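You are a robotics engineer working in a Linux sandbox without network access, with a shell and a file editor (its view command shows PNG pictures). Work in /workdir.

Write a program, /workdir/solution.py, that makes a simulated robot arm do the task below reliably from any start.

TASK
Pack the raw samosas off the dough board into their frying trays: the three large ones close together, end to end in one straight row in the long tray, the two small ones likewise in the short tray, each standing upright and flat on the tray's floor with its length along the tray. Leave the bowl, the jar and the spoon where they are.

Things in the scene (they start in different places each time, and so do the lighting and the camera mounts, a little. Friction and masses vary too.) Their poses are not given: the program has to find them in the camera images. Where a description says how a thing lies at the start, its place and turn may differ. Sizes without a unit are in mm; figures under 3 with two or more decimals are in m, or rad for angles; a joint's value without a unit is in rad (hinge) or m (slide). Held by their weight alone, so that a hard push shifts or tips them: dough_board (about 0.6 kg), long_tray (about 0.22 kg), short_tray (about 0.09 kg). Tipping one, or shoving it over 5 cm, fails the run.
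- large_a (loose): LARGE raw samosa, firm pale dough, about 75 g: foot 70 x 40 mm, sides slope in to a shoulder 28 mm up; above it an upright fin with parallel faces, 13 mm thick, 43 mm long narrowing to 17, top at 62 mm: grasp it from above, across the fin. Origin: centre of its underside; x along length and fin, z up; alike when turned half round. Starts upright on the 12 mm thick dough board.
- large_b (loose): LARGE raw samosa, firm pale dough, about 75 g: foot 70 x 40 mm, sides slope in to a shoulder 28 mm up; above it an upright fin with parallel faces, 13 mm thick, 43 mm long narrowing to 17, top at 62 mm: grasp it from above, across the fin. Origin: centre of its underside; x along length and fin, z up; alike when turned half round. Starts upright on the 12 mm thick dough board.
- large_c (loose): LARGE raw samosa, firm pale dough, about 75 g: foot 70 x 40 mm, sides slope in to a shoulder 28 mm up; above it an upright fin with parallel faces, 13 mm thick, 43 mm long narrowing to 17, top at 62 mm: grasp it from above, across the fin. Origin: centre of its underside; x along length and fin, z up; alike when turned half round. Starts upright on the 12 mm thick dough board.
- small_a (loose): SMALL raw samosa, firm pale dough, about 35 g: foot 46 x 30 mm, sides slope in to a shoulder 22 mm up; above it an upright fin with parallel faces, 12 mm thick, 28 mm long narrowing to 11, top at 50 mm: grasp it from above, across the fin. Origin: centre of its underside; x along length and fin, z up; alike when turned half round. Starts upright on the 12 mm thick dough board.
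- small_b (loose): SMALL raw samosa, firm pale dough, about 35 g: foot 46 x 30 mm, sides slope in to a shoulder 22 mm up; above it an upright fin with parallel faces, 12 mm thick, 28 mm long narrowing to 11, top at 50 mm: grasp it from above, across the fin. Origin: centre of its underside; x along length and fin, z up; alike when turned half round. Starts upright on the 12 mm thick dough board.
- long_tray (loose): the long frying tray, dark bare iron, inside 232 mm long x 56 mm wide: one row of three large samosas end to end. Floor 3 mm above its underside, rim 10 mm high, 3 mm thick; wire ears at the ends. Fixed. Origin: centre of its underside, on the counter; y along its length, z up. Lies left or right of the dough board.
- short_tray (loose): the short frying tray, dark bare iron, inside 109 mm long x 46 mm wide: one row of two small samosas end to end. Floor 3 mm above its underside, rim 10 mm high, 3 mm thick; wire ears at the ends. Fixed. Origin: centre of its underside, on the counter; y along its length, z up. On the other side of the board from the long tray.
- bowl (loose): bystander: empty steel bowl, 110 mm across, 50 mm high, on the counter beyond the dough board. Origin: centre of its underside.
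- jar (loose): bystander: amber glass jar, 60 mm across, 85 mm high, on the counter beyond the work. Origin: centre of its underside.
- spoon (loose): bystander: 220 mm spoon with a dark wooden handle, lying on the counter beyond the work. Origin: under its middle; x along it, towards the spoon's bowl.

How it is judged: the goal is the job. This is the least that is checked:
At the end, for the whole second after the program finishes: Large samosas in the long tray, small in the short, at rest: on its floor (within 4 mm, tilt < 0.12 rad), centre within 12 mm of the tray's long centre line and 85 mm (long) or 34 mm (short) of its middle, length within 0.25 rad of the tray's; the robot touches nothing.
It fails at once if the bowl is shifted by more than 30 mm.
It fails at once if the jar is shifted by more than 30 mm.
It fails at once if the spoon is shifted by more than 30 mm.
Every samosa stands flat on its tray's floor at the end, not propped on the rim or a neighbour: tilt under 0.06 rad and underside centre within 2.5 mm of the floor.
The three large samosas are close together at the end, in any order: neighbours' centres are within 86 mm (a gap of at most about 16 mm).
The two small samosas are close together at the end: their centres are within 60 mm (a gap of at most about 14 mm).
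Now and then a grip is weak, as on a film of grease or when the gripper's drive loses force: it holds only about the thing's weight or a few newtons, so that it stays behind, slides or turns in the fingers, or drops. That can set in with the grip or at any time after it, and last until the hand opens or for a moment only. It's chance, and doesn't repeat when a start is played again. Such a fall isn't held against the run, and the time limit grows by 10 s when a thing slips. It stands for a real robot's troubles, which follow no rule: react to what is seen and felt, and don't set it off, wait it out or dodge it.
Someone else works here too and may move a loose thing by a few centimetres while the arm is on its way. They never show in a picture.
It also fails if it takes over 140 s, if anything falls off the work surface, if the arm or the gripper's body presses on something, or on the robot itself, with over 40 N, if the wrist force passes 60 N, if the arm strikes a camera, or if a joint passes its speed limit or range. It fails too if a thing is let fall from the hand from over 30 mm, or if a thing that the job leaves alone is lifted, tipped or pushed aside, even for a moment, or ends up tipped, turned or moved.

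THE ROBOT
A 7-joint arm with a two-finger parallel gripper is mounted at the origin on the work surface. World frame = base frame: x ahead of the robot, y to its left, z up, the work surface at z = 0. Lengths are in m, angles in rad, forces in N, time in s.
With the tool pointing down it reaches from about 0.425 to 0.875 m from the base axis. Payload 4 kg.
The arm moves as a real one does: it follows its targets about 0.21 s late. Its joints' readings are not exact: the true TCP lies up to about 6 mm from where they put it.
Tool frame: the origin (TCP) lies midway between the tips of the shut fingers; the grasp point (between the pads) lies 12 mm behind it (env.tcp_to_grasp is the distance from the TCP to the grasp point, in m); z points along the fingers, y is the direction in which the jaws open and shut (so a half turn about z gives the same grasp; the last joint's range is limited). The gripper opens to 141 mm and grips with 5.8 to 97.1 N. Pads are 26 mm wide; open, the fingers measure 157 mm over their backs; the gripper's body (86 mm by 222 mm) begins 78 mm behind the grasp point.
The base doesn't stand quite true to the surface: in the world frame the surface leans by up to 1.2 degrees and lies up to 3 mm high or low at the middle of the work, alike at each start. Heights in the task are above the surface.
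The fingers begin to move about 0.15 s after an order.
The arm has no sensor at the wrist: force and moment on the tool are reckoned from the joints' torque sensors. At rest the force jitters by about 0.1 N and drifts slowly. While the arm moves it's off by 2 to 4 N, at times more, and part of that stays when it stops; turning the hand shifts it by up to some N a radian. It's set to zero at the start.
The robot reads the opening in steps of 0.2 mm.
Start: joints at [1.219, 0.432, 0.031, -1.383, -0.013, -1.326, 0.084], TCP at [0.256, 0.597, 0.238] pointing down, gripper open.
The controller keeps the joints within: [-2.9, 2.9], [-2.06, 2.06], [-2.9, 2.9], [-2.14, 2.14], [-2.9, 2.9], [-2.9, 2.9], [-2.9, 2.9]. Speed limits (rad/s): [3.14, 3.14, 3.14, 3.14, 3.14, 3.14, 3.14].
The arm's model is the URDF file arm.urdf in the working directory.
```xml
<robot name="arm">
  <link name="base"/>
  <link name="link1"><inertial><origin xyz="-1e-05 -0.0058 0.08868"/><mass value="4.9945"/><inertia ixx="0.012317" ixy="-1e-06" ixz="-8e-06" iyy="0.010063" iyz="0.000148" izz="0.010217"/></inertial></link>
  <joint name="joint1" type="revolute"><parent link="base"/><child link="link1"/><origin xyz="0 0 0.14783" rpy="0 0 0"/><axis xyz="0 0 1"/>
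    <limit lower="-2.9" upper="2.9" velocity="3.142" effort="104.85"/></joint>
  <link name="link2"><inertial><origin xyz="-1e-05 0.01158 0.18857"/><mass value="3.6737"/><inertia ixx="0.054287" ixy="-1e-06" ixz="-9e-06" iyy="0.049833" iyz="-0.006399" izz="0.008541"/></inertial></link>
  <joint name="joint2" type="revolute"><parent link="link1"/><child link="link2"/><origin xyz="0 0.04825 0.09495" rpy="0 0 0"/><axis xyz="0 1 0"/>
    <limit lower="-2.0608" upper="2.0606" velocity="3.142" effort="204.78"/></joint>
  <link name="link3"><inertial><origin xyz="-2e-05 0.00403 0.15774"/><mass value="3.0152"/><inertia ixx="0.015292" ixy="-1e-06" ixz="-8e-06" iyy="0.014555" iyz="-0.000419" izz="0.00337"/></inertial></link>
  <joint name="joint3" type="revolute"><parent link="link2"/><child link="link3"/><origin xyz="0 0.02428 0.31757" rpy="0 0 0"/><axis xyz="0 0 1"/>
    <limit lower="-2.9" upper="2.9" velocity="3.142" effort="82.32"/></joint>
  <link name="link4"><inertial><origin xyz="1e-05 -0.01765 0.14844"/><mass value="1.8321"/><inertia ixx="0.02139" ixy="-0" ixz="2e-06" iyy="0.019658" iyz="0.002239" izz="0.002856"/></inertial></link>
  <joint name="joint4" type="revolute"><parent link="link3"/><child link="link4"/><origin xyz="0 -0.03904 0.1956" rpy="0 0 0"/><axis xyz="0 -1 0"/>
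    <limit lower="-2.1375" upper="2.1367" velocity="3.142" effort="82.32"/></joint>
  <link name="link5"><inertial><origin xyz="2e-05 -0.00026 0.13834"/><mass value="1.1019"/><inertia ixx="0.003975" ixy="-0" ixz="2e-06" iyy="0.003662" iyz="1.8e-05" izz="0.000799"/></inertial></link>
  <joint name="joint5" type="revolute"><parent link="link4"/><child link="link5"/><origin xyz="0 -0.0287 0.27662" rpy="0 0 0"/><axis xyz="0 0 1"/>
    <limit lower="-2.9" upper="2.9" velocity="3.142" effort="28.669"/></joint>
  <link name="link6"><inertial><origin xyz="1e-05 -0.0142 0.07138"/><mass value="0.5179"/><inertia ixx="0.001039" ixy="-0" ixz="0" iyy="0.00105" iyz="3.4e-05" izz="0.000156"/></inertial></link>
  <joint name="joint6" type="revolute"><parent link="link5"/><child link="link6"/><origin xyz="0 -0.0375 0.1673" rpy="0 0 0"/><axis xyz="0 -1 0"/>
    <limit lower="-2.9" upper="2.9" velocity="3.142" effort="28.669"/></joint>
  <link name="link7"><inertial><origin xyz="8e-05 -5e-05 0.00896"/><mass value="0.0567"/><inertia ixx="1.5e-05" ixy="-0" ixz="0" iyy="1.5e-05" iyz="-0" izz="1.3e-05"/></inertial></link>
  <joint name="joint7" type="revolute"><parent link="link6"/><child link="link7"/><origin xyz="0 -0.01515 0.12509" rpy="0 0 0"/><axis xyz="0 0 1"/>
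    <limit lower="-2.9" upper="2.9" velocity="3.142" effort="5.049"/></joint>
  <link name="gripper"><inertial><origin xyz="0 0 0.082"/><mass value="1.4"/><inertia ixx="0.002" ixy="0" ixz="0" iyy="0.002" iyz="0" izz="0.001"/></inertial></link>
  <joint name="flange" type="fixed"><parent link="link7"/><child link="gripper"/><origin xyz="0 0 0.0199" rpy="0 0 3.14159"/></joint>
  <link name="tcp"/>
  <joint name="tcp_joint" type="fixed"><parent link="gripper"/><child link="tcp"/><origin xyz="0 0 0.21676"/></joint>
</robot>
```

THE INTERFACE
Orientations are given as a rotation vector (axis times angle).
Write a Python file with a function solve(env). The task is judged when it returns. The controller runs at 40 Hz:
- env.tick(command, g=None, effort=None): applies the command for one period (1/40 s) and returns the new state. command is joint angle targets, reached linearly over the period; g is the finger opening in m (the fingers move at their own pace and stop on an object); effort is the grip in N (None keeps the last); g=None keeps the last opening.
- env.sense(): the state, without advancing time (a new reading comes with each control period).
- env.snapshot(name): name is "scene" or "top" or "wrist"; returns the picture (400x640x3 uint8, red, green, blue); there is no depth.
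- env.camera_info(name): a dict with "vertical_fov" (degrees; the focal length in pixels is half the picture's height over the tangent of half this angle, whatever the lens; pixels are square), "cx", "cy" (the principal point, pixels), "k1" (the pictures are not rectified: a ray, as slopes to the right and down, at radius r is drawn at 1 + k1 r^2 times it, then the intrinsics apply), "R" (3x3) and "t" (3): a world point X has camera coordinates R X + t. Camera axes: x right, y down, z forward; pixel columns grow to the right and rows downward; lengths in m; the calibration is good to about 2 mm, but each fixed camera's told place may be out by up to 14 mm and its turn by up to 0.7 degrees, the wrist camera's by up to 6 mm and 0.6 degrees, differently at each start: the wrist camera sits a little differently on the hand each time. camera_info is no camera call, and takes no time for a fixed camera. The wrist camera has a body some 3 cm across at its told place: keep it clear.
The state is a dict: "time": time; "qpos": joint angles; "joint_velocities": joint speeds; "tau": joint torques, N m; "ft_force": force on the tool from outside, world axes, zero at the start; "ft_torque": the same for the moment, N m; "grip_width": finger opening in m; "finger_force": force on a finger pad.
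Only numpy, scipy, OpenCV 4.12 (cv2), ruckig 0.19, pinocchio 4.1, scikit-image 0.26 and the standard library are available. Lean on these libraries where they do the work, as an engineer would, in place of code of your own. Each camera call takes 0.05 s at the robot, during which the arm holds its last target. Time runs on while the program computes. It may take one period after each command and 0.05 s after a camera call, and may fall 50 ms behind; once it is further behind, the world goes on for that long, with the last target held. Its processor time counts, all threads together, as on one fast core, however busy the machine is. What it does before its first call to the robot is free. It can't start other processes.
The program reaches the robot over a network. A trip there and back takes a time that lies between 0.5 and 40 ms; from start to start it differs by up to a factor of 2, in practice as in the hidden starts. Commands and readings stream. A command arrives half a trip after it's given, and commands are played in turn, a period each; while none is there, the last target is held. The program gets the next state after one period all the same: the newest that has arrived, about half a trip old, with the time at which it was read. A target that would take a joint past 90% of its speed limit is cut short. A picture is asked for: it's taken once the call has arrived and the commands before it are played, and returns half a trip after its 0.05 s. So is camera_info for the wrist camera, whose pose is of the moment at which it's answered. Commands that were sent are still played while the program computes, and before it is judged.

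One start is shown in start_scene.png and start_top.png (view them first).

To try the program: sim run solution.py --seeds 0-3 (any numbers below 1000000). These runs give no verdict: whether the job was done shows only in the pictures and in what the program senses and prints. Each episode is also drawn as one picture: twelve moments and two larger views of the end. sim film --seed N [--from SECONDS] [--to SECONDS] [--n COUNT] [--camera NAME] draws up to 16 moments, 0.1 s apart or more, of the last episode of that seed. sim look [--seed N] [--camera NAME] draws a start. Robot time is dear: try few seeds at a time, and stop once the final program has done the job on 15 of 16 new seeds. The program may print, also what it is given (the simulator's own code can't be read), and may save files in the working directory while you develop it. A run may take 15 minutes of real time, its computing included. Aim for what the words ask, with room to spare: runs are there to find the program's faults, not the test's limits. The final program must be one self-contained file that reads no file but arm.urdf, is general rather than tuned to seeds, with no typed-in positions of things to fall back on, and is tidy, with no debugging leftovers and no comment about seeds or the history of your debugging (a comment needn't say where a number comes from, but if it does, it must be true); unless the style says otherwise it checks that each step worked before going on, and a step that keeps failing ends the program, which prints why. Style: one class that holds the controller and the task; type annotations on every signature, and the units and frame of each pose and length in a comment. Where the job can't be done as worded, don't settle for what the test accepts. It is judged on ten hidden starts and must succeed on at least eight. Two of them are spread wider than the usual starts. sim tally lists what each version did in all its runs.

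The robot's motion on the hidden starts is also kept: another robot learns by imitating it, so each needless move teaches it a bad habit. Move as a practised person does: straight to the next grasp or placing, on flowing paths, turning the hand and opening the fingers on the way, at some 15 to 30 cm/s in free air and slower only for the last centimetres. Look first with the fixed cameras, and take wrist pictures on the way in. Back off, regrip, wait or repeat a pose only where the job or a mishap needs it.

View /workdir/start_scene.png

View /workdir/start_top.png

```bash
cd /workdir; ls -la; sim --help; sim run --help; sim look --help; sim film --help; nproc; python3 -V; cat arm.urdf | head -5
```

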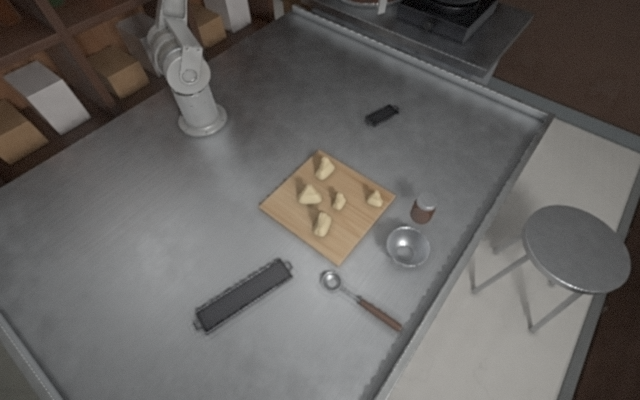

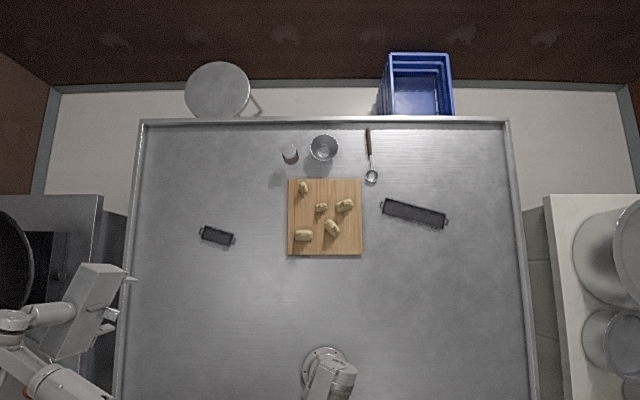

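```text
total 680
drwxr-xr-x  3 agent agent   4096 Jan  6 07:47 .
drwxr-xr-x 23 root  root    4096 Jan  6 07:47 ..
-rw-r--r--  1 agent agent   3473 Jan  1  1970 arm.urdf
drwxr-xr-x  2 agent agent   4096 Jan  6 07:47 pics
-rw-r--r--  1 agent agent 317233 Jan  1  1970 start_scene.png
-rw-r--r--  1 agent agent 358539 Jan  1  1970 start_top.png
usage: sim [-h] {run,look,film,tally} ...

positional arguments:
  {run,look,film,tally}

options:
  -h, --help            show this help message and exit
usage: sim run [-h] [--seeds SEEDS] [--film] program

positional arguments:
  program

options:
  -h, --help     show this help message and exit
  --seeds SEEDS
  --film
usage: sim look [-h] [--seed SEED] [--camera CAMERA]

options:
  -h, --help       show this help message and exit
  --seed SEED
  --camera CAMERA
usage: sim film [-h] [--seed SEED] [--from START] [--to STOP] [--n N]
                [--camera CAMERA]

options:
  -h, --help       show this help message and exit
  --seed SEED
  --from START
  --to STOP
  --n N
  --camera CAMERA
4
Python 3.13.15
<robot name="arm">
  <link name="base"/>
  <link name="link1"><inertial><origin xyz="-1e-05 -0.0058 0.08868"/><mass value="4.9945"/><inertia ixx="0.012317" ixy="-1e-06" ixz="-8e-06" iyy="0.010063" iyz="0.000148" izz="0.010217"/></inertial></link>
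  <joint name="joint1" type="revolute"><parent link="base"/><child link="link1"/><origin xyz="0 0 0.14783" rpy="0 0 0"/><axis xyz="0 0 1"/>
    <limit lower="-2.9" upper="2.9" velocity="3.142" effort="104.85"/></joint>
```

```bash
cd /workdir; mkdir -p dev; cat > probe0.py <<'E'
import numpy as np, cv2, pickle, time, os
import pinocchio as pin
def solve(env):
    print([a for a in dir(env) if not a.startswith('_')], env.tcp_to_grasp, os.getcwd(), __file__ if '__file__' in globals() else None)
    s=env.sense(); print(s)
    m=pin.buildModelFromUrdf('arm.urdf'); d=m.createData(); pin.framesForwardKinematics(m,d,np.array(s['qpos']))
    T=d.oMf[m.getFrameId('tcp')]; print(T)
    out={}
    for n in ['scene','top','wrist']:
        i=env.camera_info(n); im=env.snapshot(n); out[n]=(i,im)
        R=np.array(i['R']);t=np.array(i['t']); print(n,i,-R.T@t, env.sense()['time'])
    print(T.rotation.T@R.T, T.rotation.T@(-R.T@t-T.translation))
    k=len([f for f in os.listdir('dev') if f.startswith('st')])
    pickle.dump(out,open(f'dev/st_{os.getpid()}_{int(time.time()*1000)%10**8}.pkl','wb'))
E
sim run probe0.py --seeds 0-1; ls dev pics; for s in 2 3 4 5 6 7; do sim look --seed $s --camera top; done; sim look --seed 0 --camera wrist
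```

```text
seed 0: ran (1.52 s)
  peaks (forces smoothed over 0.04 s; joint_speed as a share of its limit): {'wrist_N': 0.43, 'joint_speed': 0.0}
  printed:
    ['IKError', 'camera_info', 'sense', 'snapshot', 'tcp_to_grasp', 'tick'] 0.0115 /workdir /workdir/probe0.py
    {'time': 0.0, 'qpos': array([ 1.22218706,  0.43252564,  0.03410518, -1.38341524, -0.01325288,
           -1.32398447,  0.08586421]), 'joint_velocities': array([ 0.01070756, -0.00145303, -0.00254739,  0.00077238,  0.00038605,
            0.00443578,  0.00038139]), 'tau': array([-5.27373855e-01, -4.41606693e+01, -2.11848481e+00,  1.88411519e+01,
           -1.59962433e+00, -1.00383140e-01,  9.53786911e-03]), 'ft_force': array([0., 0., 0.]), 'ft_torque': array([-0.00194575, -0.00125858, -0.00292672]), 'finger_force': 0.0, 'grip_width': 0.140576}
      R =
        0.389688     0.920947 -0.000773679
        0.920945    -0.389686    0.0022642
      0.00178371  -0.00159485    -0.999997
      p = 0.252493 0.599928 0.238268
    
    scene {'vertical_fov': 61.504059717720494, 'cx': 323.1939618032199, 'cy': 196.86343580563823, 'k1': 0.014004967008778438, 'R': array([[ 0.83060576,  0.55685597, -0.00234353],
           [ 0.46001281, -0.68851413, -0.56065721],
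           [-0.31381887,  0.46460706, -0.82804468]]), 't': array([-0.46174552, -0.2348259 ,  1.16671349])} [ 0.85768812 -0.44661852  0.83335195] 0.0583
    top {'vertical_fov': 64.44643226483711, 'cx': 321.4623492984721, 'cy': 204.1612214798159, 'k1': -0.05555304593533795, 'R': array([[-0.01299379, -0.99990878, -0.00368601],
           [-0.98527304,  0.01343197, -0.17046   ],
           [ 0.17049396,  0.0014168 , -0.9853577 ]]), 't': array([-0.01042853,  0.57666797,  1.08755635])} [ 0.38261811 -0.01971421  1.1698924 ] 0.125
    wrist {'vertical_fov': 50.527932089809674, 'cx': 316.62889253157357, 'cy': 199.7957917284329, 'k1': -0.09189459745259536, 'R': array([[ 9.21042661e-01, -3.89461407e-01, -4.78735482e-04],
           [-3.75778304e-01, -8.89004928e-01,  2.61650347e-01],
           [-1.02328311e-01, -2.40811233e-01, -9.65162612e-01]]), 't': array([0.00505568, 0.59388174, 0.61269689])} [0.28120761 0.67747708 0.43596519] 0.2083
    [[ 2.45920844e-04 -9.64694417e-01 -2.63371640e-01]
     [ 9.99999347e-01 -5.65987668e-05  1.14105375e-03]
     [-1.11567469e-03 -2.63371749e-01  9.64693774e-01]] [ 0.08296066 -0.00409015 -0.1975434 ]
seed 1: ran (1.51 s)
  peaks (forces smoothed over 0.04 s; joint_speed as a share of its limit): {'wrist_N': 0.43, 'joint_speed': 0.0}
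  printed:
    ['IKError', 'camera_info', 'sense', 'snapshot', 'tcp_to_grasp', 'tick'] 0.0115 /workdir /workdir/probe0.py
    {'time': 0.0, 'qpos': array([ 1.22219012,  0.43252845,  0.03410091, -1.38341829, -0.01325202,
           -1.32397636,  0.08585815]), 'joint_velocities': array([ 0.01110226, -0.00045064,  0.00260224,  0.0031074 ,  0.00072486,
            0.00238698,  0.00115468]), 'tau': array([-5.25976601e-01, -4.41502724e+01, -2.11348665e+00,  1.88535282e+01,
           -1.59036291e+00, -9.63900030e-02,  9.37508167e-03]), 'ft_force': array([0., 0., 0.]), 'ft_torque': array([ 0.00288811, -0.00660787,  0.00195501]), 'finger_force': 0.0, 'grip_width': 0.140576}
      R =
        0.389683     0.920949 -0.000772196
        0.920947    -0.389681   0.00226602
      0.00178598  -0.00159418    -0.999997
      p = 0.252493 0.599929 0.238265
    
    scene {'vertical_fov': 61.504059717720494, 'cx': 323.1939618032199, 'cy': 196.86343580563823, 'k1': 0.014004967008778438, 'R': array([[ 0.83953942,  0.54326182,  0.00633731],
           [ 0.44034007, -0.67356241, -0.59364493],
           [-0.31823606,  0.50117889, -0.80470214]]), 't': array([-0.47718405, -0.22651502,  1.14157746])} [ 0.86364957 -0.46547066  0.78718439] 0.0583
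    top {'vertical_fov': 64.44643226483711, 'cx': 321.4623492984721, 'cy': 204.1612214798159, 'k1': -0.05555304593533795, 'R': array([[-0.01964293, -0.99970165, -0.01451811],
           [-0.98356547,  0.02192852, -0.17921526],
           [ 0.17948015,  0.0107592 , -0.98370276]]), 't': array([0.01798874, 0.56194988, 1.1018253 ])} [ 0.35531208 -0.00619411  1.18483974] 0.125
    wrist {'vertical_fov': 50.527932089809674, 'cx': 316.62889253157357, 'cy': 199.7957917284329, 'k1': -0.09189459745259536, 'R': array([[ 9.21042661e-01, -3.89461407e-01, -4.78735482e-04],
           [-3.75778304e-01, -8.89004928e-01,  2.61650347e-01],
           [-1.02328311e-01, -2.40811233e-01, -9.65162612e-01]]), 't': array([0.00505134, 0.59388079, 0.61269877])} [0.28121145 0.677475   0.43596725] 0.2
    [[ 2.40851702e-04 -9.64693823e-01 -2.63373821e-01]
     [ 9.99999349e-01 -6.13185329e-05  1.13908495e-03]
     [-1.11501791e-03 -2.63373924e-01  9.64693181e-01]] [ 0.08295955 -0.00408537 -0.19754827]
2 run
dev:
st_916_21708727.pkl
st_917_21708674.pkl

pics:
picture: /workdir/pics/look_1.png
picture: /workdir/pics/look_2.png
picture: /workdir/pics/look_3.png
picture: /workdir/pics/look_4.png
picture: /workdir/pics/look_5.png
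picture: /workdir/pics/look_6.png
picture: /workdir/pics/look_7.png
```

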